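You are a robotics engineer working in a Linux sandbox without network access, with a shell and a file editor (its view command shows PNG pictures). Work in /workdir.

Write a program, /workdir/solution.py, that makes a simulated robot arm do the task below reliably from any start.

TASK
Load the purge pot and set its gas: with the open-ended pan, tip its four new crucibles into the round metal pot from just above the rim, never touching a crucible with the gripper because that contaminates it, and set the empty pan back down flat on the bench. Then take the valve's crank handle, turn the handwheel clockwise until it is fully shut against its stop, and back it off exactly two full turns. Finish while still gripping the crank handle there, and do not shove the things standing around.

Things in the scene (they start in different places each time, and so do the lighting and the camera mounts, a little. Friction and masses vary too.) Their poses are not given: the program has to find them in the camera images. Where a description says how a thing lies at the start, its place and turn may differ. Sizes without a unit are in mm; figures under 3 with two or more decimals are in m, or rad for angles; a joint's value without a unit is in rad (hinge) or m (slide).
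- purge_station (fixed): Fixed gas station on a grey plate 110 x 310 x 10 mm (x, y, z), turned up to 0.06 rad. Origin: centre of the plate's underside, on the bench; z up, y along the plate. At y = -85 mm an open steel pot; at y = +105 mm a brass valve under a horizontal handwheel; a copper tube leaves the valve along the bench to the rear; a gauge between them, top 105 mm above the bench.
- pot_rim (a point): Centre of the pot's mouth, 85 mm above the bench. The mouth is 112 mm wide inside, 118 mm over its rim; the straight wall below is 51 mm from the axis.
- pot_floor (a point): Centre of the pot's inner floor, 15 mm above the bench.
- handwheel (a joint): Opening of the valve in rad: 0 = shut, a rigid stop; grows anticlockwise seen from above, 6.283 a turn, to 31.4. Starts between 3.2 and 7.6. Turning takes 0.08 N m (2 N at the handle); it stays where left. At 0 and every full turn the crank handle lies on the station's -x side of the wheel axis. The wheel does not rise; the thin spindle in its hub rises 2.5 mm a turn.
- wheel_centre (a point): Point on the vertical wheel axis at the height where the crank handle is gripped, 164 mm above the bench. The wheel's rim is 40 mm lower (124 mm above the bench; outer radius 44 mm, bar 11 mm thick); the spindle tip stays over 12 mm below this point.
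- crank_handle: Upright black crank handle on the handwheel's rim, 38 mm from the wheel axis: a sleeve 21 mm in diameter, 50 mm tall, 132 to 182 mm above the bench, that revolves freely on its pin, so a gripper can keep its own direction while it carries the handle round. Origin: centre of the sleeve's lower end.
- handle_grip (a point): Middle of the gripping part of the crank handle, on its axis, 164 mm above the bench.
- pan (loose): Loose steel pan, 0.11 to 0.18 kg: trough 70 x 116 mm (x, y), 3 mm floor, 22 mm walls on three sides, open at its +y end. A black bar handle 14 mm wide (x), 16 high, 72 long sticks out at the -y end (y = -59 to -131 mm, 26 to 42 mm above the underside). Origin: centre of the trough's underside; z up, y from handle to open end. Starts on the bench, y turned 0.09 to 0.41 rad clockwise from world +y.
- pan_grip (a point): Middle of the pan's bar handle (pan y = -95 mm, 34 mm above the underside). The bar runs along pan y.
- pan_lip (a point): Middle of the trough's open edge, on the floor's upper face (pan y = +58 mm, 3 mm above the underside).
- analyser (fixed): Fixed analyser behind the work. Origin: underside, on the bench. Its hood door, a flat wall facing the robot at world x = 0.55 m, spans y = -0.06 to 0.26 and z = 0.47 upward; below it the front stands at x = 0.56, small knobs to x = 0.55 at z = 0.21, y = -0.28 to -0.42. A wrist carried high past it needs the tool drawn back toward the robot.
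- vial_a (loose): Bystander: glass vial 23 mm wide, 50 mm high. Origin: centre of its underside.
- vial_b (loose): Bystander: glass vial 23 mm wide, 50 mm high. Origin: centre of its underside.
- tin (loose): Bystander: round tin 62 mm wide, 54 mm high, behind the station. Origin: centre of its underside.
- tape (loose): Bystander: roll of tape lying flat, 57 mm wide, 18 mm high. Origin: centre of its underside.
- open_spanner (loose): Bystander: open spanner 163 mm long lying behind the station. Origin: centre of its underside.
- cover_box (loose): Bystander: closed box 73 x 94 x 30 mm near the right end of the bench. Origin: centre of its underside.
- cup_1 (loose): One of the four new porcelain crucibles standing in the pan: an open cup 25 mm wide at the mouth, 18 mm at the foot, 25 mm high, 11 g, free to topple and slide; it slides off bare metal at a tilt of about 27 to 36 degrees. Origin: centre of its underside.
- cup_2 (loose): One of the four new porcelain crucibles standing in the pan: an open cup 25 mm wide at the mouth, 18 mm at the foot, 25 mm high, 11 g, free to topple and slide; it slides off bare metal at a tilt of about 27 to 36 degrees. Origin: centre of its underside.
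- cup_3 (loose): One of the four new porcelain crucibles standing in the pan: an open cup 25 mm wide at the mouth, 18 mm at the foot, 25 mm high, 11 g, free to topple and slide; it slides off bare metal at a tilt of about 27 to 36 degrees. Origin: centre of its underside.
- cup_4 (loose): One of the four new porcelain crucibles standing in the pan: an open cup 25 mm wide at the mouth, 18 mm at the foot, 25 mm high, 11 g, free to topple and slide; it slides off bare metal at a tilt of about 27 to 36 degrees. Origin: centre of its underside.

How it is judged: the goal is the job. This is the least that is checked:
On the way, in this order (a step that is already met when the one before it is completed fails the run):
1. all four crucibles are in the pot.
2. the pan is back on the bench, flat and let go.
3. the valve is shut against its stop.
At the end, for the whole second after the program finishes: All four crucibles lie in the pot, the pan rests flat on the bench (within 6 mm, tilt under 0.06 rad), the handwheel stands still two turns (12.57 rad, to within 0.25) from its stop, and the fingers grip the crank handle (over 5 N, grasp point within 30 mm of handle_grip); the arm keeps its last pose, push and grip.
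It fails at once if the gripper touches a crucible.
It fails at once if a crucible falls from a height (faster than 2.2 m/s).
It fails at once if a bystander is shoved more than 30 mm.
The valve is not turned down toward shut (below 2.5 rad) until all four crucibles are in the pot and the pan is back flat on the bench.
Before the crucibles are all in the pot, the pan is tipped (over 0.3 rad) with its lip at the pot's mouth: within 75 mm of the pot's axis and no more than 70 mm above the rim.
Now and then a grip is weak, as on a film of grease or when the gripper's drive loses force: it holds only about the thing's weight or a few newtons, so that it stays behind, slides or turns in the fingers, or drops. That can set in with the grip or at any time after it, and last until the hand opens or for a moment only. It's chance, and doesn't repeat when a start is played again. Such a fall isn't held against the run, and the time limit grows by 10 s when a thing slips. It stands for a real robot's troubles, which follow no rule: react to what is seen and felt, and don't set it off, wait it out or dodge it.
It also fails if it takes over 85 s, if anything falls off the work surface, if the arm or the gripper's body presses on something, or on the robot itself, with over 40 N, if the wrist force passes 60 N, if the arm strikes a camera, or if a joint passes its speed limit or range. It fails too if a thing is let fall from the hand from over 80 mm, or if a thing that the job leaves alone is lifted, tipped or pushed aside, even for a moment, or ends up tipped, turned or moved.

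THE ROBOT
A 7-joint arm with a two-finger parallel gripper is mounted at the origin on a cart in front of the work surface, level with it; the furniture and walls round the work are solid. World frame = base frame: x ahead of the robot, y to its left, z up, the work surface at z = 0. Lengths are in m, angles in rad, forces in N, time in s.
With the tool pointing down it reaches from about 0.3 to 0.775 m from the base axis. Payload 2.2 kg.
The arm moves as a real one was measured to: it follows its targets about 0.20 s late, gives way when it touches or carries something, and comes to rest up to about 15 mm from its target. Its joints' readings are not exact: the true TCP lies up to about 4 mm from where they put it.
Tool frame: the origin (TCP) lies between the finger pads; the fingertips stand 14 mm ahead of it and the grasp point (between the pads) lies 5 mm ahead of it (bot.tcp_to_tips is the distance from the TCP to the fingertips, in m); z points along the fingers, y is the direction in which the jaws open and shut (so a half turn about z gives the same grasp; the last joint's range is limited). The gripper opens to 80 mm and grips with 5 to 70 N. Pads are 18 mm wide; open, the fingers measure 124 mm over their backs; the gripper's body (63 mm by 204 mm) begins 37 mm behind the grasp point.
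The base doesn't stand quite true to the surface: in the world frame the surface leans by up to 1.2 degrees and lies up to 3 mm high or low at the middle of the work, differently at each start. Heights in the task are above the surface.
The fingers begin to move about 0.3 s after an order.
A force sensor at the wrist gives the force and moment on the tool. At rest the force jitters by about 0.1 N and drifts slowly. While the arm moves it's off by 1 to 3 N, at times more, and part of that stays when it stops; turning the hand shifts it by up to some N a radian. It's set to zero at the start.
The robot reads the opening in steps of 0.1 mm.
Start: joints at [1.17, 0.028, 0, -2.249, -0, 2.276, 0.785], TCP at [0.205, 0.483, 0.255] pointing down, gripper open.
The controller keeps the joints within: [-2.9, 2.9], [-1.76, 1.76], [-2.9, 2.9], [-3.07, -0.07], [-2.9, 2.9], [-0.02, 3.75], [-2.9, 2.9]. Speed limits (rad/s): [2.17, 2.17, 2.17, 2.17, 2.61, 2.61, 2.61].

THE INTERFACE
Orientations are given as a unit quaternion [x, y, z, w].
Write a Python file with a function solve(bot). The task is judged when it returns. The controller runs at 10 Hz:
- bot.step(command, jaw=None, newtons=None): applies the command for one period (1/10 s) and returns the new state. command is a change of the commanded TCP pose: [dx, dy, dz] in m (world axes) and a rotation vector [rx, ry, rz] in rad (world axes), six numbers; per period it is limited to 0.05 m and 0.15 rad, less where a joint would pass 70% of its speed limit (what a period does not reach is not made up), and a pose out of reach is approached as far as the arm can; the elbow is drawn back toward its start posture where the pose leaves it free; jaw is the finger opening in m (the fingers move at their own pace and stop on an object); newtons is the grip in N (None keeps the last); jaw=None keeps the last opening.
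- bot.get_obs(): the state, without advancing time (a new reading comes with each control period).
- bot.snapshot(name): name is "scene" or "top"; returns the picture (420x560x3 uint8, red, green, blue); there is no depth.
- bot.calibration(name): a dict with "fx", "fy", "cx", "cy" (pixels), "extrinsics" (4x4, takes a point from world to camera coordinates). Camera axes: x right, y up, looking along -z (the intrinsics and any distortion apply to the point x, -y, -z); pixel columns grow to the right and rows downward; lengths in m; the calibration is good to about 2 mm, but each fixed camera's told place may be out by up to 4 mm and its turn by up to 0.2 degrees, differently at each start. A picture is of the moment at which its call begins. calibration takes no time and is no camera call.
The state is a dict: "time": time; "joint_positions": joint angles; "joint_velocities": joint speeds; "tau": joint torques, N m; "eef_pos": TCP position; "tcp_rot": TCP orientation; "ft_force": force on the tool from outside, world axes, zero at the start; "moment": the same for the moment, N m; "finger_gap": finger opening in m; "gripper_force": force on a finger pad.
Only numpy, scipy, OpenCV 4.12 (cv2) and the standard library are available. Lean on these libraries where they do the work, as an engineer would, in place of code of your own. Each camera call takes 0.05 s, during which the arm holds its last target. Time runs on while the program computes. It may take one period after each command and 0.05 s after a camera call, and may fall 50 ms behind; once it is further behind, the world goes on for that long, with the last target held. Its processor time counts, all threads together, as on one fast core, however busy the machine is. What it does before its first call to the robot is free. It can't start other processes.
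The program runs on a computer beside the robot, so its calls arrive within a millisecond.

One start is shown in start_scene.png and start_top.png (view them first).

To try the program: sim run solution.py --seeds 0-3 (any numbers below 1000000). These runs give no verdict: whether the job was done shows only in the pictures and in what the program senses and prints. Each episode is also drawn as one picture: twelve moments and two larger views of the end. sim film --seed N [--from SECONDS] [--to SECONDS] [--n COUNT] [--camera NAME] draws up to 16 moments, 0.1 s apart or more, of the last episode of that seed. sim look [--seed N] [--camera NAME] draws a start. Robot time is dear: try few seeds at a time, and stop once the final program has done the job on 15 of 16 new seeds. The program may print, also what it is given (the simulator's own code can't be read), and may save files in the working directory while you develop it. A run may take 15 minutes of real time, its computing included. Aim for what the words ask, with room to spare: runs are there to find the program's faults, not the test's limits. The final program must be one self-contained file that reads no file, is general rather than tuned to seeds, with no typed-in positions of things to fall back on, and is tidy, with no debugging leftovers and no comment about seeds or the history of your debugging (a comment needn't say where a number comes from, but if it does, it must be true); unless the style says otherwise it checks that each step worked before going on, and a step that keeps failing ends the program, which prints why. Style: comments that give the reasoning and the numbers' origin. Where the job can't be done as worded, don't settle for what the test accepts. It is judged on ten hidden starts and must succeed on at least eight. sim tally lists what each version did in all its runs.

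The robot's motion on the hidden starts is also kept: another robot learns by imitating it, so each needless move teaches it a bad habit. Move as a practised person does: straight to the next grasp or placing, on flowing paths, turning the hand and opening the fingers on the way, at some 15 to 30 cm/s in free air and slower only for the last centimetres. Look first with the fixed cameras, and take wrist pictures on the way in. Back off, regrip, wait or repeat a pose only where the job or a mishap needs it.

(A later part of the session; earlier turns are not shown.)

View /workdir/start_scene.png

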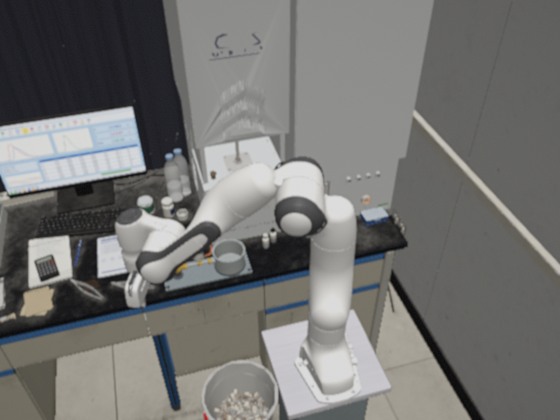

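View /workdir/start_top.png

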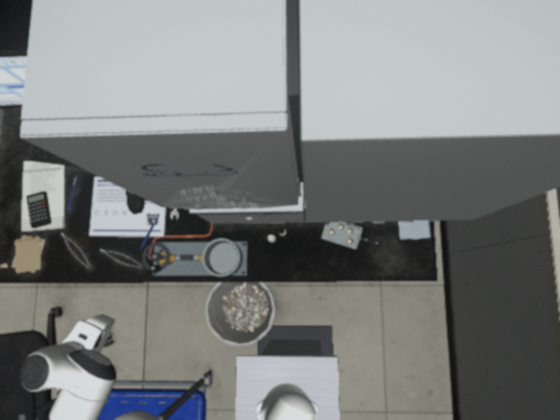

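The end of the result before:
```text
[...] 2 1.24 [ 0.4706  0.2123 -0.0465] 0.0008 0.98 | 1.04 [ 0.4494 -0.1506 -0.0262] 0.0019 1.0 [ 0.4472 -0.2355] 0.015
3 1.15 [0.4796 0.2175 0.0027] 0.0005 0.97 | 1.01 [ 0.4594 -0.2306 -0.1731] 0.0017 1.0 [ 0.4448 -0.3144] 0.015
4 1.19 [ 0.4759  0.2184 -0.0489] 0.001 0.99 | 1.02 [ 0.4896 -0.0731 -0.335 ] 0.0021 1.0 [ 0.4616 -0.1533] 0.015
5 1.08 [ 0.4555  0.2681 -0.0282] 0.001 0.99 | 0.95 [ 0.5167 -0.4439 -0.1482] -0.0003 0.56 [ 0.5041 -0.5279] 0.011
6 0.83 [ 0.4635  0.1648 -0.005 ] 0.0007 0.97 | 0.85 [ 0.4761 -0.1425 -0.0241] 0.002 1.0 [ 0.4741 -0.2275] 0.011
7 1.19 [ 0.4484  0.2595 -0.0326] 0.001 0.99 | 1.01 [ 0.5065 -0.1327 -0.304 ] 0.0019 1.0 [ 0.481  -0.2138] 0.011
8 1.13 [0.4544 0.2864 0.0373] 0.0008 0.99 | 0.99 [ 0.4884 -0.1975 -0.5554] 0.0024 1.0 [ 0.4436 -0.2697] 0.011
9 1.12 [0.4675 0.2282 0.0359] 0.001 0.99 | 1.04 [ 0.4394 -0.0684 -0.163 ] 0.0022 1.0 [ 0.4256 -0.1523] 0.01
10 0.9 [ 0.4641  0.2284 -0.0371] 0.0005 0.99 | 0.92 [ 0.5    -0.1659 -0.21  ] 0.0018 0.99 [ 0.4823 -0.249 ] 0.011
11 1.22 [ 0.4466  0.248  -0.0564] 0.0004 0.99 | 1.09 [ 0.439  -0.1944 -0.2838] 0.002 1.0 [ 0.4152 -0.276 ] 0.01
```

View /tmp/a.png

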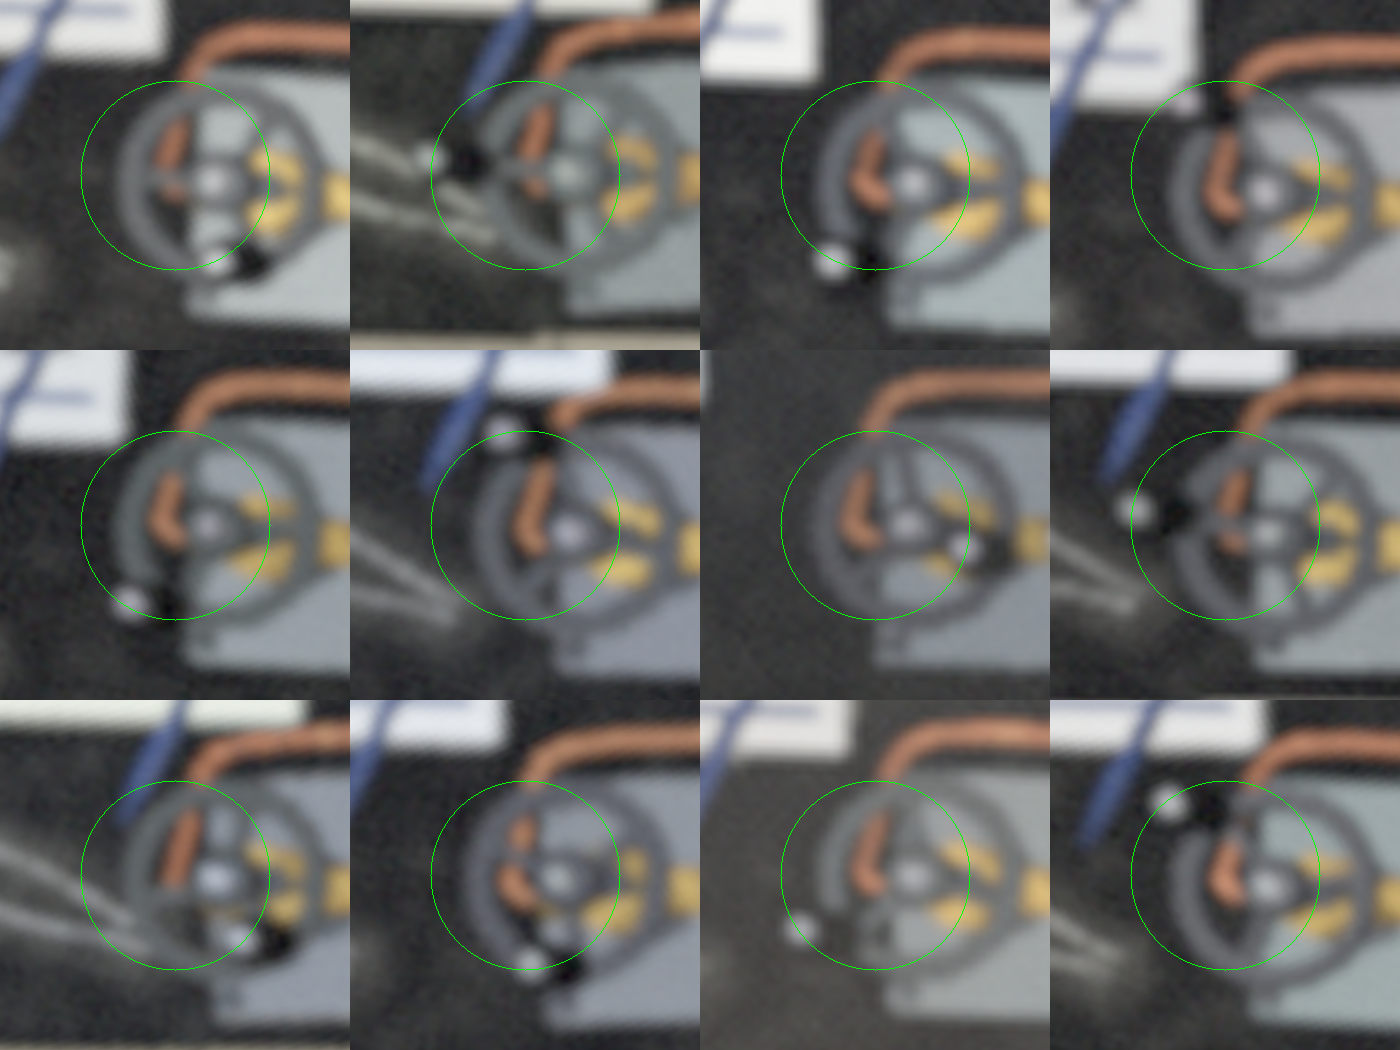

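```bash
cd /workdir; cat > t1.py <<'E'
import numpy as np, cv2, pickle
from scipy.spatial.transform import Rotation as Rot, Slerp
def solve(bot):
    o=bot.get_obs(); p=o['eef_pos'].copy(); R=Rot.from_quat(o['tcp_rot']); log=[]; pics=[]
    def go(q,Q,jaw=None):
        nonlocal p,R
        o=bot.step(np.r_[q-p,(Q*R.inv()).as_rotvec()],jaw); p,R=q,Q
        log.append((o,q,Q.as_quat()))
    def move(q,Q,T,hold=8,jaw=None):
        p0=p.copy(); S=Slerp([0,1],Rot.concatenate([R,Q])); n=int(T*10)
        for i in range(1,n+1):
            s=i/n; s=s*s*(3-2*s); go(p0+s*(np.array(q)-p0),S(s),jaw)
        for i in range(hold): go(p,R)
        pics.append([bot.snapshot('top'),bot.snapshot('scene')])
    def tool(yaw,pitch): return Rot.from_euler('z',yaw)*Rot.from_euler('x',pitch)*Rot.from_euler('z',np.pi/2)*Rot.from_euler('x',np.pi)
    move([.33,0,.27],tool(-.3,0),2.5,0)
    move([.42,-.3,.12],tool(-.3,.35),2.0,jaw=.04)
    move([.42,-.3,.115],tool(-.3,.35),.2)
    move([.425,-.3,.115],tool(-.3,.35),.2)
    move([.37,.04,.2],tool(-.7,.35),2,jaw=0.)
    move([.40,.08,.25],tool(-.7,-.45),2,jaw=.08)
    move([.42,.33,.25],tool(-1.57,.2),2)
    c=p+[.038,0,0]
    for i in range(1,45): go(c-.038*np.array([np.cos(i*.2),np.sin(i*.2),0]),R)
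    pickle.dump((log,pics),open('t1.pkl','wb'))
E
sim run t1.py --seeds 0; ls pics
python3 -c "
import pickle,numpy as np,cv2
from scipy.spatial.transform import Rotation as Rot
np.set_printoptions(precision=1,suppress=True,linewidth=200)
log,pics=pickle.load(open('t1.pkl','rb'))
for i,(o,q,Q) in enumerate(log):
  d=log[max(i-1,0)]; d2=log[max(i-2,0)]
  if i%2==0: print('%.2f'%o['time'],q*1e3,'e1',(o['eef_pos']-d[1])*1e3,'e2',(o['eef_pos']-d2[1])*1e3,(Rot.from_quat(o['tcp_rot'])*Rot.from_quat(d2[2]).inv()).as_rotvec()*1e3,'F',o['ft_force'],'M',o['moment']*100,'%.1f %.1f'%(o['finger_gap']*1e3,o['gripper_force']))
cv2.imwrite('/tmp/a.png',cv2.resize(np.vstack([np.hstack([pics[i][0][120:,100:460],pics[i][1][70:370,100:460]]) for i in (1,4,5,6)])[...,::-1],None,fx=1.8,fy=1.8,interpolation=cv2.INTER_CUBIC))
"
```

View /tmp/a.png

```text
seed 0: ran (22.1 s)
  peaks (forces smoothed over 0.04 s; joint_speed as a share of its limit): {'wrist_N': 0.83, 'joint_speed': 0.66}
seed 0 drawn, picture: /workdir/pics/film_13_0.png
1 run
film_13_0.png
0.10 [205.6 481.2 255.3] e1 [-0.6  2.3 -0.1] e2 [-0.6  2.3 -0.1] [ 0.  -0.  -0.5] F [-0.  -0.1  0.1] M [-0.  -0.4  0.4] 80.5 0.0
0.30 [210.  464.3 255.8] e1 [-1.   7.4 -1.1] e2 [ 0.7  0.8 -0.9] [-1.9  0.7 -3.8] F [-0.7  0.2  0.5] M [2.9 2.8 1.3] 80.5 0.0
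0.50 [218.  433.2 256.8] e1 [-1.5 19.2 -6. ] e2 [ 2.1  5.2 -5.6] [-13.2   5.6 -12.2] F [-0.4  0.9  0.1] M [8.7 1.9 0.8] 80.5 0.0
0.70 [228.9 391.  258. ] e1 [ 0.1 27.  -7.5] e2 [ 5.2  7.1 -6.9] [-21.9  12.6 -16.4] F [-1.1  0.6 -0.2] M [ 7.7 -0.6  0.2] 80.5 0.0
0.90 [241.9 340.6 259.6] e1 [ 1.4 31.7 -6.6] e2 [ 7.7  7.4 -5.9] [-23.4  21.2 -20.9] F [-0.9 -0.1 -0.5] M [ 8.1 -2.7 -0.2] 80.5 0.0
1.10 [256.3 285.1 261.3] e1 [ 3.3 34.  -5.9] e2 [10.3  6.6 -5.1] [-22.5  22.1 -23.1] F [-0.1  0.5 -0.5] M [ 5.4 -2.7 -0.7] 80.5 0.0
1.30 [271.3 227.2 263.1] e1 [ 5.5 34.6 -5.9] e2 [13.   5.8 -5. ] [-15.5  17.2 -24.3] F [-1.7  0.2 -0.4] M [ 5.1 -2.  -0.3] 80.5 0.0
1.50 [286.  170.2 264.8] e1 [ 6.4 32.5 -5.8] e2 [13.8  3.7 -4.9] [-11.4  15.4 -24.8] F [ 0.3  1.6 -0.2] M [ 2.  -2.5 -0.2] 80.5 0.0
1.70 [299.8 116.8 266.4] e1 [ 5.8 28.8 -4.7] e2 [12.9  1.4 -3.8] [ -7.8  15.  -24.7] F [-0.2  0.2 -0.2] M [-1.4 -1.8 -0.5] 80.5 0.0
1.90 [311.9  70.2 267.9] e1 [ 4.5 24.5 -3.4] e2 [10.7  0.2 -2.7] [ -1.8  12.  -24.1] F [ 0.5 -0.5 -0.1] M [-5.4 -2.2 -0.3] 80.5 0.0
2.10 [321.4  33.2 269. ] e1 [ 3.1 20.3 -2.4] e2 [ 8.3  0.4 -1.8] [  4.7   7.2 -23.2] F [-0.4 -0.1  0.7] M [-7.3 -0.4  0.7] 80.5 0.0
2.30 [327.7   8.8 269.7] e1 [ 1.2 16.  -3.3] e2 [ 4.8  2.  -2.9] [ 10.7   3.1 -21.7] F [-0.1  0.7  0.6] M [-8.2 -1.2 -0.4] 80.5 0.0
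2.50 [330.   0. 270.] e1 [-1.5 11.  -4.9] e2 [ 0.2  4.5 -4.7] [ 14.2   4.3 -19.8] F [-0.4 -0.4 -0.7] M [-9.6 -0.6  0.7] 80.5 0.0
2.80 [332.5  -8.4 265.8] e1 [-2.1  5.1 -3.5] e2 [-1.4  3.  -4.6] [ 14.5   2.9 -15.1] F [ 0.1  0.5 -0.6] M [-1.6  0.6 -0.7] 80.5 0.0
3.00 [339.4 -31.2 254.4] e1 [-5.6 12.   3.9] e2 [-2.7  2.2 -1. ] [ 6.2  1.5 -9.4] F [-0.9 -0.1  0.5] M [ 2.6  5.  -0.9] 74.4 0.0
3.20 [349.4 -64.8 237.6] e1 [-7.7 17.   9.8] e2 [-3.   1.4  2. ] [ 0.9 -6.  -6.2] F [-0.7  0.1  0.3] M [-1.9  4.6  0. ] 54.8 0.0
3.40 [ 361.7 -105.6  217.2] e1 [-11.7  21.6  11.2] e2 [-5.8  1.9  1.3] [  4.7 -10.5  -3.3] F [-1.2 -0.2  0.7] M [-11.7   9.6   0.5] 40.6 0.0
3.60 [ 375. -150.  195.] e1 [-14.6  27.   14. ] e2 [-8.   5.1  3. ] [ 22.6 -14.7  -4.8] F [-1.   0.7 -1.3] M [-20.    9.3   0.8] 40.0 0.0
3.80 [ 388.3 -194.4  172.8] e1 [-18.1  28.6  15.8] e2 [-11.4   6.2   4.6] [ 46.7 -19.  -13. ] F [ 0.4 -0.6  1.1] M [-36.6  13.9   0.5] 40.0 0.0
4.00 [ 400.6 -235.2  152.4] e1 [-19.3  29.5  16.9] e2 [-13.    8.4   6.4] [ 63.4 -34.4 -26.7] F [-1.3  0.7 -0.6] M [-44.7  18.4  -0.3] 40.0 0.0
4.20 [ 410.6 -268.8  135.6] e1 [-15.3  25.8  21.9] e2 [-9.9  7.9 12.9] [ 24.6 -40.9 -26.5] F [ 0.5 -1.   1.3] M [-44.8  22.6   0. ] 40.0 0.0
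4.40 [ 417.5 -291.6  124.2] e1 [-10.1  19.7  20.2] e2 [-6.2  6.7 13.7] [ -9.9 -20.7 -15. ] F [-0.8  0.3  0.3] M [-47.3  19.5  -2.2] 40.0 0.0
4.60 [ 420. -300.  120.] e1 [-9.4 11.5 10. ] e2 [-7.6  5.3  6.9] [-21.9   4.   -8.1] F [ 0.4  0.  -0.1] M [-51.6  18.5  -1. ] 40.0 0.0
4.80 [ 420. -300.  120.] e1 [-6.7  3.5  1.1] e2 [-6.7  3.5  1.1] [-21.9  12.9  -8.3] F [-0.5 -0.5 -0.5] M [-52.8  20.1   0.1] 40.0 0.0
5.00 [ 420. -300.  120.] e1 [-2.9  4.4 -1.8] e2 [-2.9  4.4 -1.8] [-7.2  4.8 -8.6] F [-0.1 -0.3  0.1] M [-51.   19.2   0.5] 40.0 0.0
5.20 [ 420. -300.  120.] e1 [-1.4  4.9 -4.5] e2 [-1.4  4.9 -4.5] [ 5.2  1.1 -4.6] F [-0.5 -0.5  0.1] M [-50.8  20.4   1.6] 40.0 0.0
5.40 [ 420. -300.  120.] e1 [-1.5  3.9 -6.7] e2 [-1.5  3.9 -6.7] [ 9.2 -0.2  4.6] F [-0.4  0.4 -0.1] M [-52.9  20.1   0.5] 40.0 0.0
5.70 [ 420. -300.  115.] e1 [-1.   3.3 -4.2] e2 [-1.   3.3 -6.7] [10.7 -4.3  7.6] F [-0.4 -0.1  0.5] M [-53.2  20.2   1.7] 40.0 0.0
5.90 [ 420. -300.  115.] e1 [-0.1  3.8 -4.3] e2 [-0.1  3.8 -4.3] [10.7 -5.   8.5] F [-0.1 -0.4  0.5] M [-52.5  20.    0.3] 40.0 0.0
6.10 [ 420. -300.  115.] e1 [-0.2  3.5 -6.3] e2 [-0.2  3.5 -6.3] [11.3 -3.4  8.8] F [-0.2  0.6  0.1] M [-52.6  20.2   0.7] 40.0 0.0
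6.30 [ 420. -300.  115.] e1 [ 0.1  3.2 -6.2] e2 [ 0.1  3.2 -6.2] [11.9 -3.7  8.8] F [-0.3  0.1  0.1] M [-52.1  19.6   0.9] 40.0 0.0
6.50 [ 420. -300.  115.] e1 [ 0.6  3.  -5.7] e2 [ 0.6  3.  -5.7] [12.4 -4.6  8.7] F [-0.3  0.2  0.2] M [-52.9  19.7   0.4] 40.0 0.0
6.80 [ 425. -300.  115.] e1 [-1.3  2.9 -5.4] e2 [ 1.2  2.9 -5.4] [13.2 -5.5  8.2] F [-0.7  0.1  0.2] M [-52.8  21.6   1.2] 40.0 0.0
7.00 [ 425. -300.  115.] e1 [-1.3  4.6 -5.5] e2 [-1.3  4.6 -5.5] [12.9 -5.2  8.7] F [-0.4  0.3  0.2] M [-52.4  18.9   1. ] 40.0 0.0
7.20 [ 425. -300.  115.] e1 [-0.6  4.8 -5.6] e2 [-0.6  4.8 -5.6] [13.  -4.9  8.9] F [-0.4  0.3  0.2] M [-51.7  20.3   1.1] 40.0 0.0
7.40 [ 425. -300.  115.] e1 [-0.7  4.3 -5.5] e2 [-0.7  4.3 -5.5] [13.6 -5.2  8.5] F [-0.3  0.   0.2] M [-53.8  20.4   0.8] 40.0 0.0
7.60 [ 425. -300.  115.] e1 [-0.5  4.1 -5.4] e2 [-0.5  4.1 -5.4] [13.9 -5.5  8.4] F [-0.1  0.1 -0. ] M [-53.9  18.9   0.3] 40.0 0.0
7.90 [ 423.5 -290.5  117.4] e1 [ 0.5  1.8 -5.7] e2 [ 0.1  4.3 -5.1] [14.9 -6.   6.9] F [-0.2  0.3  0.2] M [-55.5  21.4   0.5] 40.0 0.0
8.10 [ 419.3 -264.6  123.8] e1 [ 6.6 -9.7 -8.5] e2 [ 4.8  1.5 -5.8] [16.9 -5.7  5.5] F [ 0.1 -0.6  0.5] M [-60.9  18.7  -1.2] 33.8 0.0
8.30 [ 413.1 -226.6  133.4] e1 [ 10.9 -18.9 -12.8] e2 [ 8.  -1.1 -8.4] [17.   1.7 12.2] F [ 0.6 -1.   0.1] M [-56.9  19.6   0.3] 14.4 0.0
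8.50 [ 405.6 -180.3  144.9] e1 [ 12.7 -25.5 -14.8] e2 [ 9.1 -3.2 -9.2] [12.8 13.  23.6] F [-0.3 -0.4  0.1] M [-57.2  21.7   0.5] 0.6 0.0
8.70 [ 397.5 -130.   157.5] e1 [ 15.8 -26.2 -14.8] e2 [11.7 -1.3 -8.5] [12.4 16.3 29.1] F [-0.2 -1.6  0.7] M [-52.8  20.6   0.2] 0.5 0.0
8.90 [389.4 -79.7 170.1] e1 [ 17.2 -23.6 -14.2] e2 [13.1  1.8 -7.8] [12.9 18.5 32.4] F [ 0.2 -1.3 -0.2] M [-49.8  22.2   1.5] 0.5 0.0
9.10 [381.9 -33.4 181.6] e1 [ 16.4 -20.  -12.9] e2 [12.5  3.9 -6.9] [11.6 21.1 34.4] F [-0.9 -0.5  0.1] M [-47.   24.9   0.8] 0.5 0.0
9.30 [375.7   4.6 191.2] e1 [ 14.1 -15.4 -10.9] e2 [10.8  4.9 -5.9] [ 8.5 22.8 35.5] F [-0.4 -0.3 -0.5] M [-41.2  27.6   0.9] 0.5 0.0
9.50 [371.5  30.5 197.6] e1 [ 10.7 -10.3  -8.4] e2 [ 8.3  4.4 -4.7] [ 4.7 22.6 35.4] F [-0.7  0.6  0.6] M [-37.3  29.3   0.6] 0.5 0.0
9.70 [370.  40. 200.] e1 [ 7.1 -4.7 -5.4] e2 [ 5.9  2.3 -3.7] [ 1.1 20.6 34.4] F [0.3 0.7 0. ] M [-36.8  30.5   1.4] 0.5 0.0
9.90 [370.  40. 200.] e1 [ 4.  -0.  -2.6] e2 [ 4.  -0.  -2.6] [-1.4 18.  31. ] F [-0.3  0.3  0.3] M [-37.5  31.7   1.6] 0.5 0.0
10.10 [370.  40. 200.] e1 [ 3.1 -0.6 -2.5] e2 [ 3.1 -0.6 -2.5] [-2.7 17.3 26.2] F [ 0.1 -0.   0.4] M [-39.6  32.4   0.3] 0.5 0.0
10.30 [370.  40. 200.] e1 [ 3.  -0.7 -2.6] e2 [ 3.  -0.7 -2.6] [-3.2 17.  24.5] F [ 0.3 -0.2  0.3] M [-40.5  31.2  -0.5] 0.5 0.0
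10.50 [370.  40. 200.] e1 [ 3.  -0.3 -2.6] e2 [ 3.  -0.3 -2.6] [-2.9 16.4 23.7] F [0.3 0.1 0.3] M [-40.1  31.   -0. ] 0.5 0.0
10.80 [370.8  41.1 201.4] e1 [ 2.8 -0.2 -2.9] e2 [ 3.   0.1 -2.5] [-1.2 16.5 20.9] F [-0.  -0.2  0.4] M [-40.1  31.    1.1] 0.5 0.0
11.00 [373.1  44.2 205.2] e1 [ 0.8 -1.7 -5.5] e2 [ 1.8 -0.4 -3.9] [ 6.4 11.7 12. ] F [ 0.4 -0.6 -0.5] M [-42.7  30.6  -1.5] 6.7 0.0
11.20 [376.5  48.6 210.8] e1 [-2.  -0.  -8.5] e2 [-0.4  2.1 -5.8] [ 2.1  2.2 12.8] F [-0.9  0.5 -0.7] M [-33.   27.4   0.3] 26.1 0.0
11.40 [380.6  54.1 217.6] e1 [-3.4  1.2 -8.6] e2 [-1.4  3.8 -5.3] [ 6.  -0.6 15.5] F [ 0.2 -0.6 -0.5] M [-23.6  18.   -0.8] 46.1 0.0
11.60 [385.  60. 225.] e1 [-5.4  0.5 -7. ] e2 [-3.2  3.4 -3.3] [ 9.  -2.9 15.5] F [-0.3 -0.2 -0. ] M [-11.    7.4  -0.5] 66.1 0.0
11.80 [389.4  65.9 232.4] e1 [-8.9 -0.3 -3.6] e2 [-6.6  2.6  0.1] [ 6.7 -9.  14.3] F [-0.1 -0.1  0.1] M [ 2.8 -3.7 -0.1] 79.6 0.0
12.00 [393.5  71.4 239.2] e1 [-10.9  -0.9  -1.9] e2 [-8.8  1.9  1.6] [  6.1 -12.9  12.9] F [ 0.3 -0.6 -0.9] M [ 18.1 -13.7   0.1] 80.0 0.0
12.20 [396.9  75.8 244.8] e1 [-10.4  -3.4  -1.2] e2 [-8.6 -1.   1.8] [  9.5 -14.2   8.9] F [ 0.2 -0.6  0.4] M [ 28.2 -24.3  -0.2] 80.0 0.0
12.40 [399.2  78.9 248.6] e1 [-8.9 -3.2 -1. ] e2 [-7.6 -1.5  1.1] [ 16.3 -14.    6.2] F [-0.7  0.2 -1.2] M [ 36.1 -33.6   0.7] 80.0 0.0
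12.60 [400.  80. 250.] e1 [-7.2  0.  -1.2] e2 [-6.6  0.9 -0.2] [ 21.5 -14.1   6.1] F [ 0.3  0.7 -0.1] M [ 44.6 -37.8  -0.5] 80.0 0.0
12.80 [400.  80. 250.] e1 [-4.7  1.6 -1.5] e2 [-4.7  1.6 -1.5] [ 25.8 -12.    4.1] F [ 0.2  0.4 -0.5] M [ 47.1 -43.4  -0.5] 80.0 0.0
13.00 [400.  80. 250.] e1 [-3.7  1.1 -2.2] e2 [-3.7  1.1 -2.2] [25.4 -7.5  2.2] F [ 0.2 -0.4 -0.4] M [ 45.1 -41.6   1.3] 80.0 0.0
13.20 [400.  80. 250.] e1 [-3.7  1.1 -2.2] e2 [-3.7  1.1 -2.2] [25.6 -6.7  1.9] F [ 0.1 -0.2 -0.2] M [ 44.8 -42.1  -0.6] 80.0 0.0
13.40 [400.  80. 250.] e1 [-3.8  1.3 -2. ] e2 [-3.8  1.3 -2. ] [25.7 -6.8  2.1] F [-0.1 -0.3 -0.3] M [ 44.6 -41.4  -0.3] 80.0 0.0
13.70 [400.6  87.  250. ] e1 [-4.  0. -2.] e2 [-3.9  1.8 -2. ] [25.9 -7.8 -0.6] F [-0.  -0.5 -0.6] M [ 43.  -41.5   0.5] 80.0 0.0
13.90 [402.1 106.  250. ] e1 [-4.6 -8.4 -0.9] e2 [-3.9 -0.2 -0.9] [10.8 -5.3  0.3] F [-0.6 -0.9 -0.3] M [ 43.3 -39.8   1.7] 80.0 0.0
14.10 [404.3 134.  250. ] e1 [ -4.4 -15.5   0.4] e2 [-3.3 -2.4  0.4] [-11.1  -4.1  11. ] F [-0.3 -0.   1. ] M [ 39.  -37.2   0.9] 80.0 0.0
14.30 [407. 168. 250.] e1 [ -3.9 -18.    0.4] e2 [-2.6 -1.5  0.4] [-14.5  -5.9  15.8] F [ 0.2  0.2 -0.1] M [ 34.1 -31.    0.9] 80.0 0.0
14.50 [410. 205. 250.] e1 [ -2.6 -19.8   1.3] e2 [-1.1 -1.5  1.3] [-15.2  -7.8  18.1] F [0.7 0.6 0.6] M [ 28.4 -22.1   0.1] 80.0 0.0
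14.70 [413. 242. 250.] e1 [ -1.2 -20.8   2.3] e2 [ 0.3 -2.1  2.3] [-16.9  -9.1  19.8] F [ 0.5 -0.3 -1. ] M [ 18.6 -12.4  -0.4] 80.0 0.0
14.90 [415.7 276.  250. ] e1 [ -1.4 -19.6   2.4] e2 [-0.  -2.   2.4] [-17.4  -7.9  20.4] F [-0.5 -1.  -0.9] M [14.5 -2.1  0.2] 80.0 0.0
15.10 [417.9 304.  250. ] e1 [ -4.6 -16.4   1.8] e2 [-3.4 -1.5  1.8] [-3.2  5.  13.9] F [-0.   1.   0.9] M [11.1  8.5 -0.6] 80.0 0.0
15.30 [419.4 323.  250. ] e1 [ -7.  -14.9   0.9] e2 [-6.1 -4.1  0.9] [-2.5 11.9 12.8] F [-0.2 -0.6 -0.4] M [ 4.2 15.1 -1.7] 80.0 0.0
15.50 [420. 330. 250.] e1 [ -8.1 -10.    0.4] e2 [-7.7 -4.8  0.4] [-4.9 17.3 14.7] F [ 0.6 -0.6  0.6] M [ 5.4 22.5 -0.8] 80.0 0.0
15.70 [420. 330. 250.] e1 [-7.6 -4.7 -0.2] e2 [-7.6 -4.7 -0.2] [-4.7 21.9 13. ] F [ 0.7 -0.1  0.2] M [ 4.6 22.9 -0.6] 80.0 0.0
15.90 [420. 330. 250.] e1 [-5.9 -5.1 -0.4] e2 [-5.9 -5.1 -0.4] [-3.2 21.2  6.9] F [ 0.5 -0.4 -0.1] M [ 1.2 23.5 -1.3] 80.0 0.0
16.10 [420. 330. 250.] e1 [-5.6 -5.4 -0.3] e2 [-5.6 -5.4 -0.3] [-2.7 21.2  5.8] F [ 0.6 -0.2  0.1] M [ 2.  24.1 -0.7] 80.0 0.0
16.30 [420. 330. 250.] e1 [-5.7 -5.1 -0.2] e2 [-5.7 -5.1 -0.2] [-2.4 21.3  5.9] F [ 0.4 -0.5 -0. ] M [ 2.5 24.1 -0.8] 80.0 0.0
16.60 [423.  315.2 250. ] e1 [-5.6  1.2 -0.2] e2 [-4.8 -6.3 -0.2] [-2.1 21.5  2.9] F [-0.1 -0.1  0.1] M [ 6.8 26.2  1. ] 80.0 0.0
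16.80 [431.5 302.7 250. ] e1 [-4.2  5.8 -0.1] e2 [-0.5 -0.8 -0.1] [ -1.8  21.1 -15.3] F [ 0.7 -0.   0. ] M [ 3.2 24.3 -0.9] 80.0 0.0
17.00 [444.2 294.6 250. ] e1 [-4.8  3.6  0.5] e2 [ 1.1 -1.1  0.5] [ -3.1  18.4 -20.7] F [ 0.5 -0.8  0. ] M [ 1.9 23.5 -0.8] 80.0 0.0
17.20 [459.1 292.  250. ] e1 [-9.9 -1.8  0.7] e2 [-2.6 -3.9  0.7] [ -3.3  14.6 -21. ] F [ 0.6 -1.1 -0.4] M [ 0.3 25.6 -1.2] 80.0 0.0
17.40 [473.8 295.4 250. ] e1 [-14.4  -6.8   1.2] e2 [-6.9 -5.8  1.2] [ -1.6  12.  -20.5] F [-0.2 -0.9 -0.3] M [-2.6 26.5 -0.7] 80.0 0.0
17.60 [486.  304.3 250. ] e1 [-14.6  -9.    1.9] e2 [-8.  -5.1  1.9] [  5.2   7.7 -19.5] F [ 0.3 -0.3 -1.1] M [-1.9 24.7 -0.9] 80.0 0.0
17.80 [493.8 317.3 250. ] e1 [-12.6  -9.8   1.4] e2 [-8.1 -3.8  1.4] [ 13.6   3.9 -16.2] F [ 0.9 -1.   0.7] M [-3.  24.8 -1. ] 80.0 0.0
18.00 [495.9 332.2 250. ] e1 [ -9.4 -10.1   0.3] e2 [-7.6 -2.8  0.3] [19.2  2.6 -4.7] F [ 0.  -0.1 -0.2] M [-2.8 22.8 -0.7] 80.0 0.0
18.20 [492.1 346.8 250. ] e1 [-6.  -9.9 -0.4] e2 [-7.2 -2.5 -0.4] [19.9  5.8  8.4] F [ 0.2 -1.8 -0.7] M [-3.7 24.4 -1.1] 80.0 0.0
18.40 [482.8 358.8 250. ] e1 [-2.7 -8.1 -1. ] e2 [-6.7 -1.7 -1. ] [20.   8.1 11.8] F [ 0.9 -0.3  0.3] M [-2.2 23.9 -1.2] 80.0 0.0
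18.60 [469.7 366.2 250. ] e1 [ 0.2 -5.1 -1.7] e2 [-6.  -0.7 -1.7] [19.6  9.9 12.6] F [-0.2 -0.1 -0.1] M [-3.9 25.1 -1.1] 80.0 0.0
18.80 [454.7 367.9 250. ] e1 [ 5.4  0.7 -2.2] e2 [-2.   2.3 -2.2] [18.8 12.  12.4] F [0.5 0.3 0.5] M [-2.  24.6 -0. ] 80.0 0.0
19.00 [440.2 363.6 250. ] e1 [10.9  7.7 -5.2] e2 [ 3.5  6.3 -5.2] [15.8 17.1 11.6] F [ 0.5 -1.  -0.2] M [ 2.3 22.4 -1.1] 80.0 0.0
19.20 [428.5 354.  250. ] e1 [12.  11.2 -7.1] e2 [ 5.7  7.  -7.1] [ 7.8 23.7 10.1] F [ 0.1 -0.2  0.6] M [ 3.  22.4 -0.1] 80.0 0.0
19.40 [421.5 340.6 250. ] e1 [10.5 12.1 -6.2] e2 [ 6.4  5.8 -6.2] [-1.3 26.9  7.5] F [ 0.4 -0.7 -1. ] M [ 3.2 23.6 -0.1] 80.0 0.0
19.60 [420.3 325.6 250. ] e1 [ 7.7 11.8 -5. ] e2 [ 6.3  4.4 -5. ] [-6.7 27.2 -3.4] F [ 0.9  0.  -0.6] M [ 3.9 23.4 -0.5] 80.0 0.0
19.80 [425.  311.2 250. ] e1 [ 3.6 11.6 -4.7] e2 [ 5.3  4.2 -4.7] [ -7.2  24.5 -16.7] F [-0.1 -0.1 -0.2] M [ 3.4 24.4 -1.2] 80.0 0.0
20.00 [434.9 299.8 250. ] e1 [-0.5 10.4 -4.2] e2 [ 3.9  4.2 -4.2] [ -8.8  21.3 -18. ] F [ 0.6 -0.3 -0.3] M [ 2.8 25.4 -0.1] 80.0 0.0
20.20 [448.5 293.2 250. ] e1 [-4.   7.4 -3.5] e2 [ 2.5  3.4 -3.5] [-10.4  17.5 -16.8] F [ 0.4 -0.7  0.4] M [ 3.8 23.4 -0.3] 80.0 0.0
20.40 [463.5 292.4 250. ] e1 [-9.8  0.6 -2.6] e2 [-2.3 -0.5 -2.6] [-10.8  12.6 -15.1] F [ 0.4 -0.6  0.3] M [ 0.7 25.4 -1.2] 80.0 0.0
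20.60 [477.7 297.5 250. ] e1 [-14.8  -5.4   0.8] e2 [-7.4 -3.5  0.8] [ -9.1   5.  -12.8] F [ 1.  -0.9  0.1] M [ 0.2 25.8 -1. ] 80.0 0.0
20.80 [488.8 307.8 250. ] e1 [-14.9  -8.1   2.3] e2 [-8.8 -3.5  2.3] [ -5.4  -3.2 -10.4] F [ 0.  -1.3  0.3] M [-0.4 28.3 -0.1] 80.0 0.0
```

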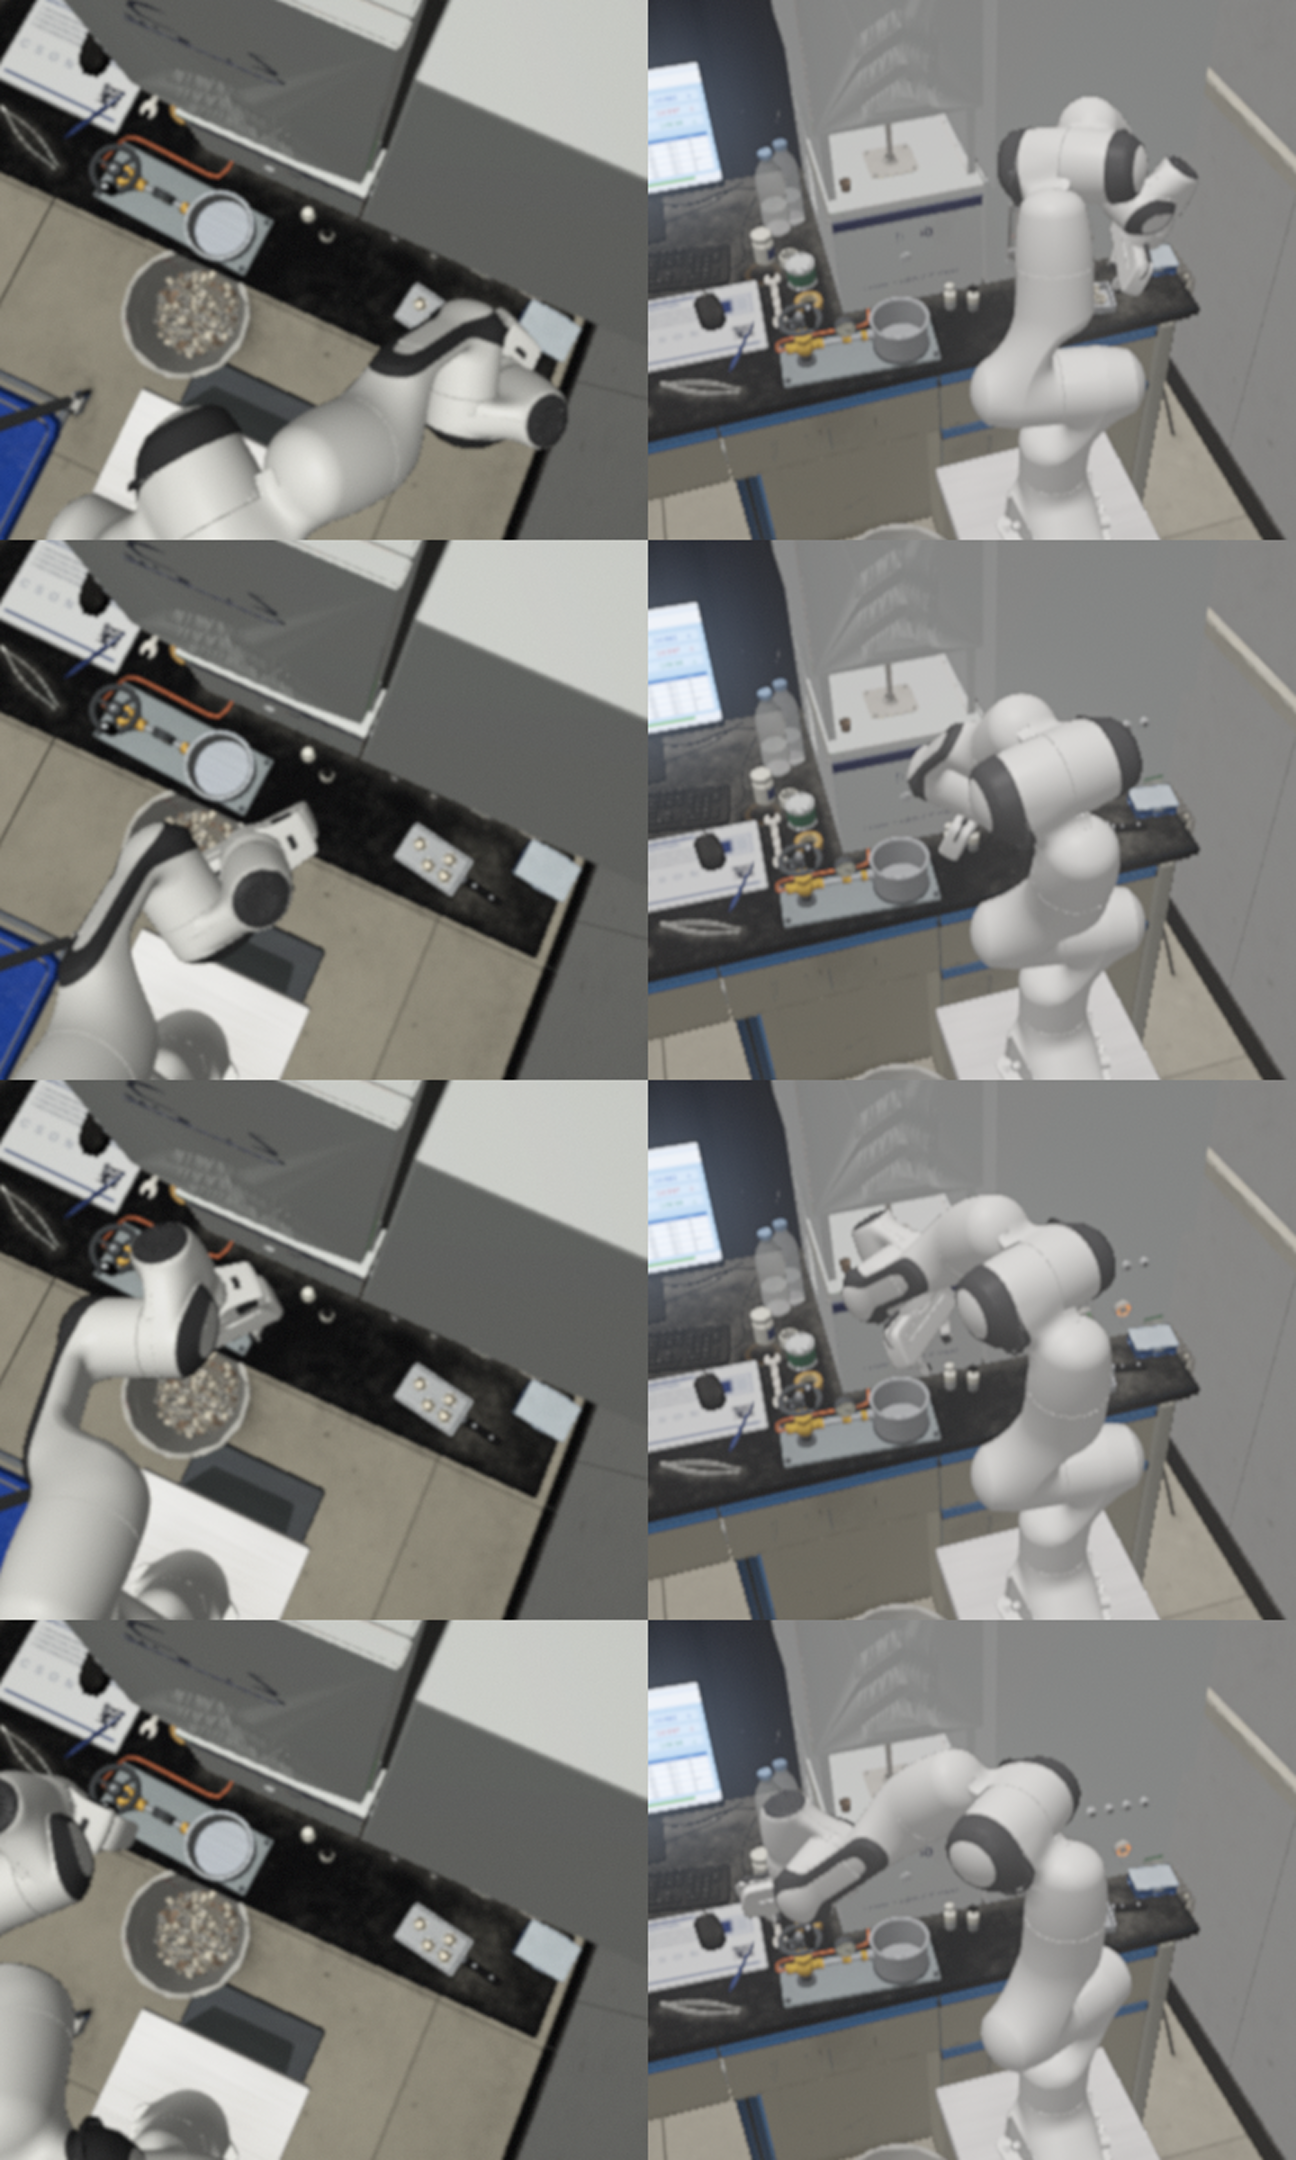

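```bash
cd /workdir; python3 -c "
import pickle,numpy as np,cv2
from scipy.spatial.transform import Rotation as Rot
np.set_printoptions(precision=3,suppress=True,linewidth=200)
log,pics=pickle.load(open('t1.pkl','rb'))
for o,q,Q in log[20:56:2]+log[60::12]: print('%.1f'%o['time'],o['joint_positions'],o['joint_velocities'])
R=np.array([Rot.from_quat(o['tcp_rot']).as_matrix() for o,_,_ in log]); M=np.array([o['moment'] for o,_,_ in log])
def sk(v): return np.array([[0,-v[2],v[1]],[v[2],0,-v[0]],[-v[1],v[0],0]])
for nm,f in (('tool bias',lambda r:np.hstack([sk([0,0,1])@r,r])),('world',lambda r:np.hstack([sk([0,0,1])@r,np.eye(3)])),('none',lambda r:sk([0,0,1])@r)):
  A=np.vstack([f(r) for r in R]); x=np.linalg.lstsq(A,M.ravel(),rcond=None)[0]; r=(M.ravel()-A@x).reshape(-1,3); print(nm,x,r.std(0))
print(r[::5]*100)
"; sim film --seed 0 --from 3 --to 5 --n 6
```

View /workdir/pics/film_13_0.png

```text
2.1 [ 0.61  -0.662 -0.417 -2.826 -0.3    2.18   0.003] [-0.396 -0.116 -0.267  0.002 -0.202 -0.057 -0.538]
2.3 [ 0.539 -0.675 -0.459 -2.826 -0.33   2.177 -0.093] [-0.312 -0.022 -0.154 -0.    -0.096 -0.001 -0.42 ]
2.5 [ 0.486 -0.675 -0.476 -2.826 -0.338  2.177 -0.162] [-0.22  -0.001 -0.007  0.005  0.    -0.    -0.259]
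2.8 [ 0.455 -0.675 -0.476 -2.825 -0.338  2.177 -0.2  ] [-0.051  0.     0.     0.001  0.001  0.    -0.08 ]
3.0 [ 0.427 -0.671 -0.477 -2.825 -0.338  2.185 -0.235] [-0.225  0.076 -0.052  0.001  0.     0.151 -0.291]
3.2 [ 0.38  -0.639 -0.517 -2.825 -0.338  2.239 -0.318] [-0.23   0.246 -0.341  0.001  0.001  0.371 -0.535]
3.4 [ 0.342 -0.574 -0.604 -2.819 -0.32   2.323 -0.448] [-0.131  0.41  -0.504  0.09   0.244  0.438 -0.782]
3.6 [ 0.332 -0.473 -0.715 -2.784 -0.231  2.406 -0.635] [-0.     0.605 -0.577  0.253  0.672  0.376 -1.106]
3.8 [ 0.358 -0.334 -0.843 -2.717 -0.038  2.462 -0.897] [ 0.285  0.797 -0.698  0.417  1.296  0.148 -1.499]
4.0 [ 0.413 -0.146 -0.962 -2.619  0.28   2.465 -1.227] [ 0.142  1.083 -0.39   0.544  1.701 -0.116 -1.671]
4.2 [ 0.36   0.074 -0.953 -2.493  0.56   2.399 -1.5  ] [-0.647  1.026  0.416  0.691  0.989 -0.442 -0.996]
4.4 [ 0.204  0.245 -0.846 -2.365  0.688  2.318 -1.637] [-0.791  0.689  0.555  0.556  0.367 -0.332 -0.448]
4.6 [ 0.066  0.348 -0.747 -2.276  0.727  2.272 -1.694] [-0.576  0.347  0.43   0.331  0.054 -0.134 -0.143]
4.8 [-0.023  0.386 -0.673 -2.235  0.728  2.263 -1.703] [-0.324  0.052  0.315  0.094 -0.002 -0.     0.   ]
5.0 [-0.078  0.387 -0.617 -2.224  0.728  2.263 -1.703] [-0.255 -0.001  0.263  0.042  0.    -0.001 -0.   ]
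5.2 [-0.129  0.387 -0.566 -2.216  0.72   2.263 -1.703] [-0.262  0.001  0.253  0.033 -0.082  0.002  0.001]
5.4 [-0.181  0.385 -0.516 -2.212  0.701  2.269 -1.703] [-0.249 -0.028  0.247  0.004 -0.1    0.046  0.016]
5.7 [-0.235  0.376 -0.462 -2.212  0.681  2.279 -1.695] [-0.164 -0.013  0.178  0.001 -0.049  0.056  0.028]
6.3 [-0.354  0.37  -0.338 -2.212  0.635  2.308 -1.667] [-0.184 -0.025  0.184 -0.001 -0.081  0.031  0.055]
7.6 [-0.526  0.357 -0.158 -2.211  0.559  2.337 -1.61 ] [-0.113 -0.006  0.116 -0.    -0.049  0.017  0.035]
8.9 [-0.446  0.014  0.078 -2.601  0.643  2.529 -1.229] [ 0.332 -0.552  0.281 -0.532  0.278  0.234  0.63 ]
10.1 [-0.176 -0.349  0.296 -2.872  0.786  2.646 -0.675] [ 0.     0.     0.001 -0.007 -0.     0.009  0.008]
11.4 [-0.226 -0.36   0.387 -2.83   0.495  2.573 -0.363] [-0.236 -0.002  0.285  0.24  -0.801 -0.419  0.77 ]
12.6 [-0.23  -0.155  0.515 -2.42  -0.159  1.946  0.258] [ 0.17   0.194 -0.094  0.202 -0.159 -0.244  0.167]
13.9 [-0.051 -0.113  0.354 -2.384 -0.193  1.912  0.331] [ 0.166  0.006 -0.063  0.034  0.001 -0.     0.312]
15.1 [ 0.229 -0.069  0.374 -2.379 -0.062  2.348  1.23 ] [ 0.221  0.097  0.036  0.001 -0.093  0.427  0.901]
16.3 [ 0.396 -0.012  0.289 -2.354 -0.178  2.472  1.597] [ 0.104 -0.    -0.103  0.001  0.    -0.001  0.001]
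17.6 [ 0.432  0.038  0.143 -2.293 -0.178  2.486  1.512] [ 0.05   0.196 -0.063  0.234  0.    -0.001 -0.019]
18.8 [ 0.572  0.171  0.114 -2.127 -0.19   2.448  1.595] [ 0.122 -0.001 -0.014 -0.002 -0.011 -0.021  0.117]
20.0 [ 0.616  0.012  0.039 -2.334 -0.192  2.473  1.6  ] [-0.012 -0.054 -0.124 -0.066  0.001  0.037 -0.138]
tool bias [-0.405  0.012  1.526  0.    -0.392  0.003] [0.031 0.024 0.012]
world [-0.015  0.056  1.525 -0.048 -0.024 -0.   ] [0.031 0.016 0.009]
none [0.    0.012 1.529] [0.032 0.027 0.009]
[[-0.332 -1.585  0.449]
 [ 6.117  0.333 -0.527]
 [ 1.654 -0.507 -0.674]
 [-1.837 -1.349 -0.086]
 [-6.95  -0.473  0.729]
 [-5.797 -0.648 -0.09 ]
 [ 3.237  0.842  0.039]
 [-3.422  0.204  0.886]
 [-2.404  2.097  0.04 ]
 [-7.281  4.502  0.007]
 [-0.335  3.621  1.595]
 [-0.808  2.382  0.71 ]
 [-0.496  2.844  0.854]
 [ 0.39   3.921  0.593]
 [-2.006  3.395  0.844]
 [-6.236  2.034 -0.027]
 [-6.743  3.808  0.538]
 [-0.826  0.954  0.894]
 [ 5.157  0.935  0.62 ]
 [-1.123  0.657  1.293]
 [-0.43  -0.408 -0.013]
 [-5.491  0.989 -0.361]
 [-2.246 -0.618 -0.485]
 [-1.544 -0.416 -0.6  ]
 [-1.891 -0.219 -0.5  ]
 [-2.48  -1.277  0.348]
 [-5.057 -0.661  0.469]
 [-4.948 -0.04   0.409]
 [-3.283 -2.052 -0.374]
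 [ 1.877 -2.748 -0.932]
 [ 3.107 -4.232 -0.596]
 [ 0.314 -3.33  -0.589]
 [ 1.308 -2.926 -0.873]
 [-3.478 -1.799 -1.35 ]
 [-2.642 -4.987 -1.013]
 [-0.32  -7.722 -1.607]
 [ 0.014 -4.028 -0.05 ]
 [ 2.994 -2.525 -0.308]
 [ 0.676 -2.309 -1.156]
 [-1.074 -4.775 -0.265]
 [-2.75  -2.542 -0.101]]
picture: /workdir/pics/part_0_0.png
```

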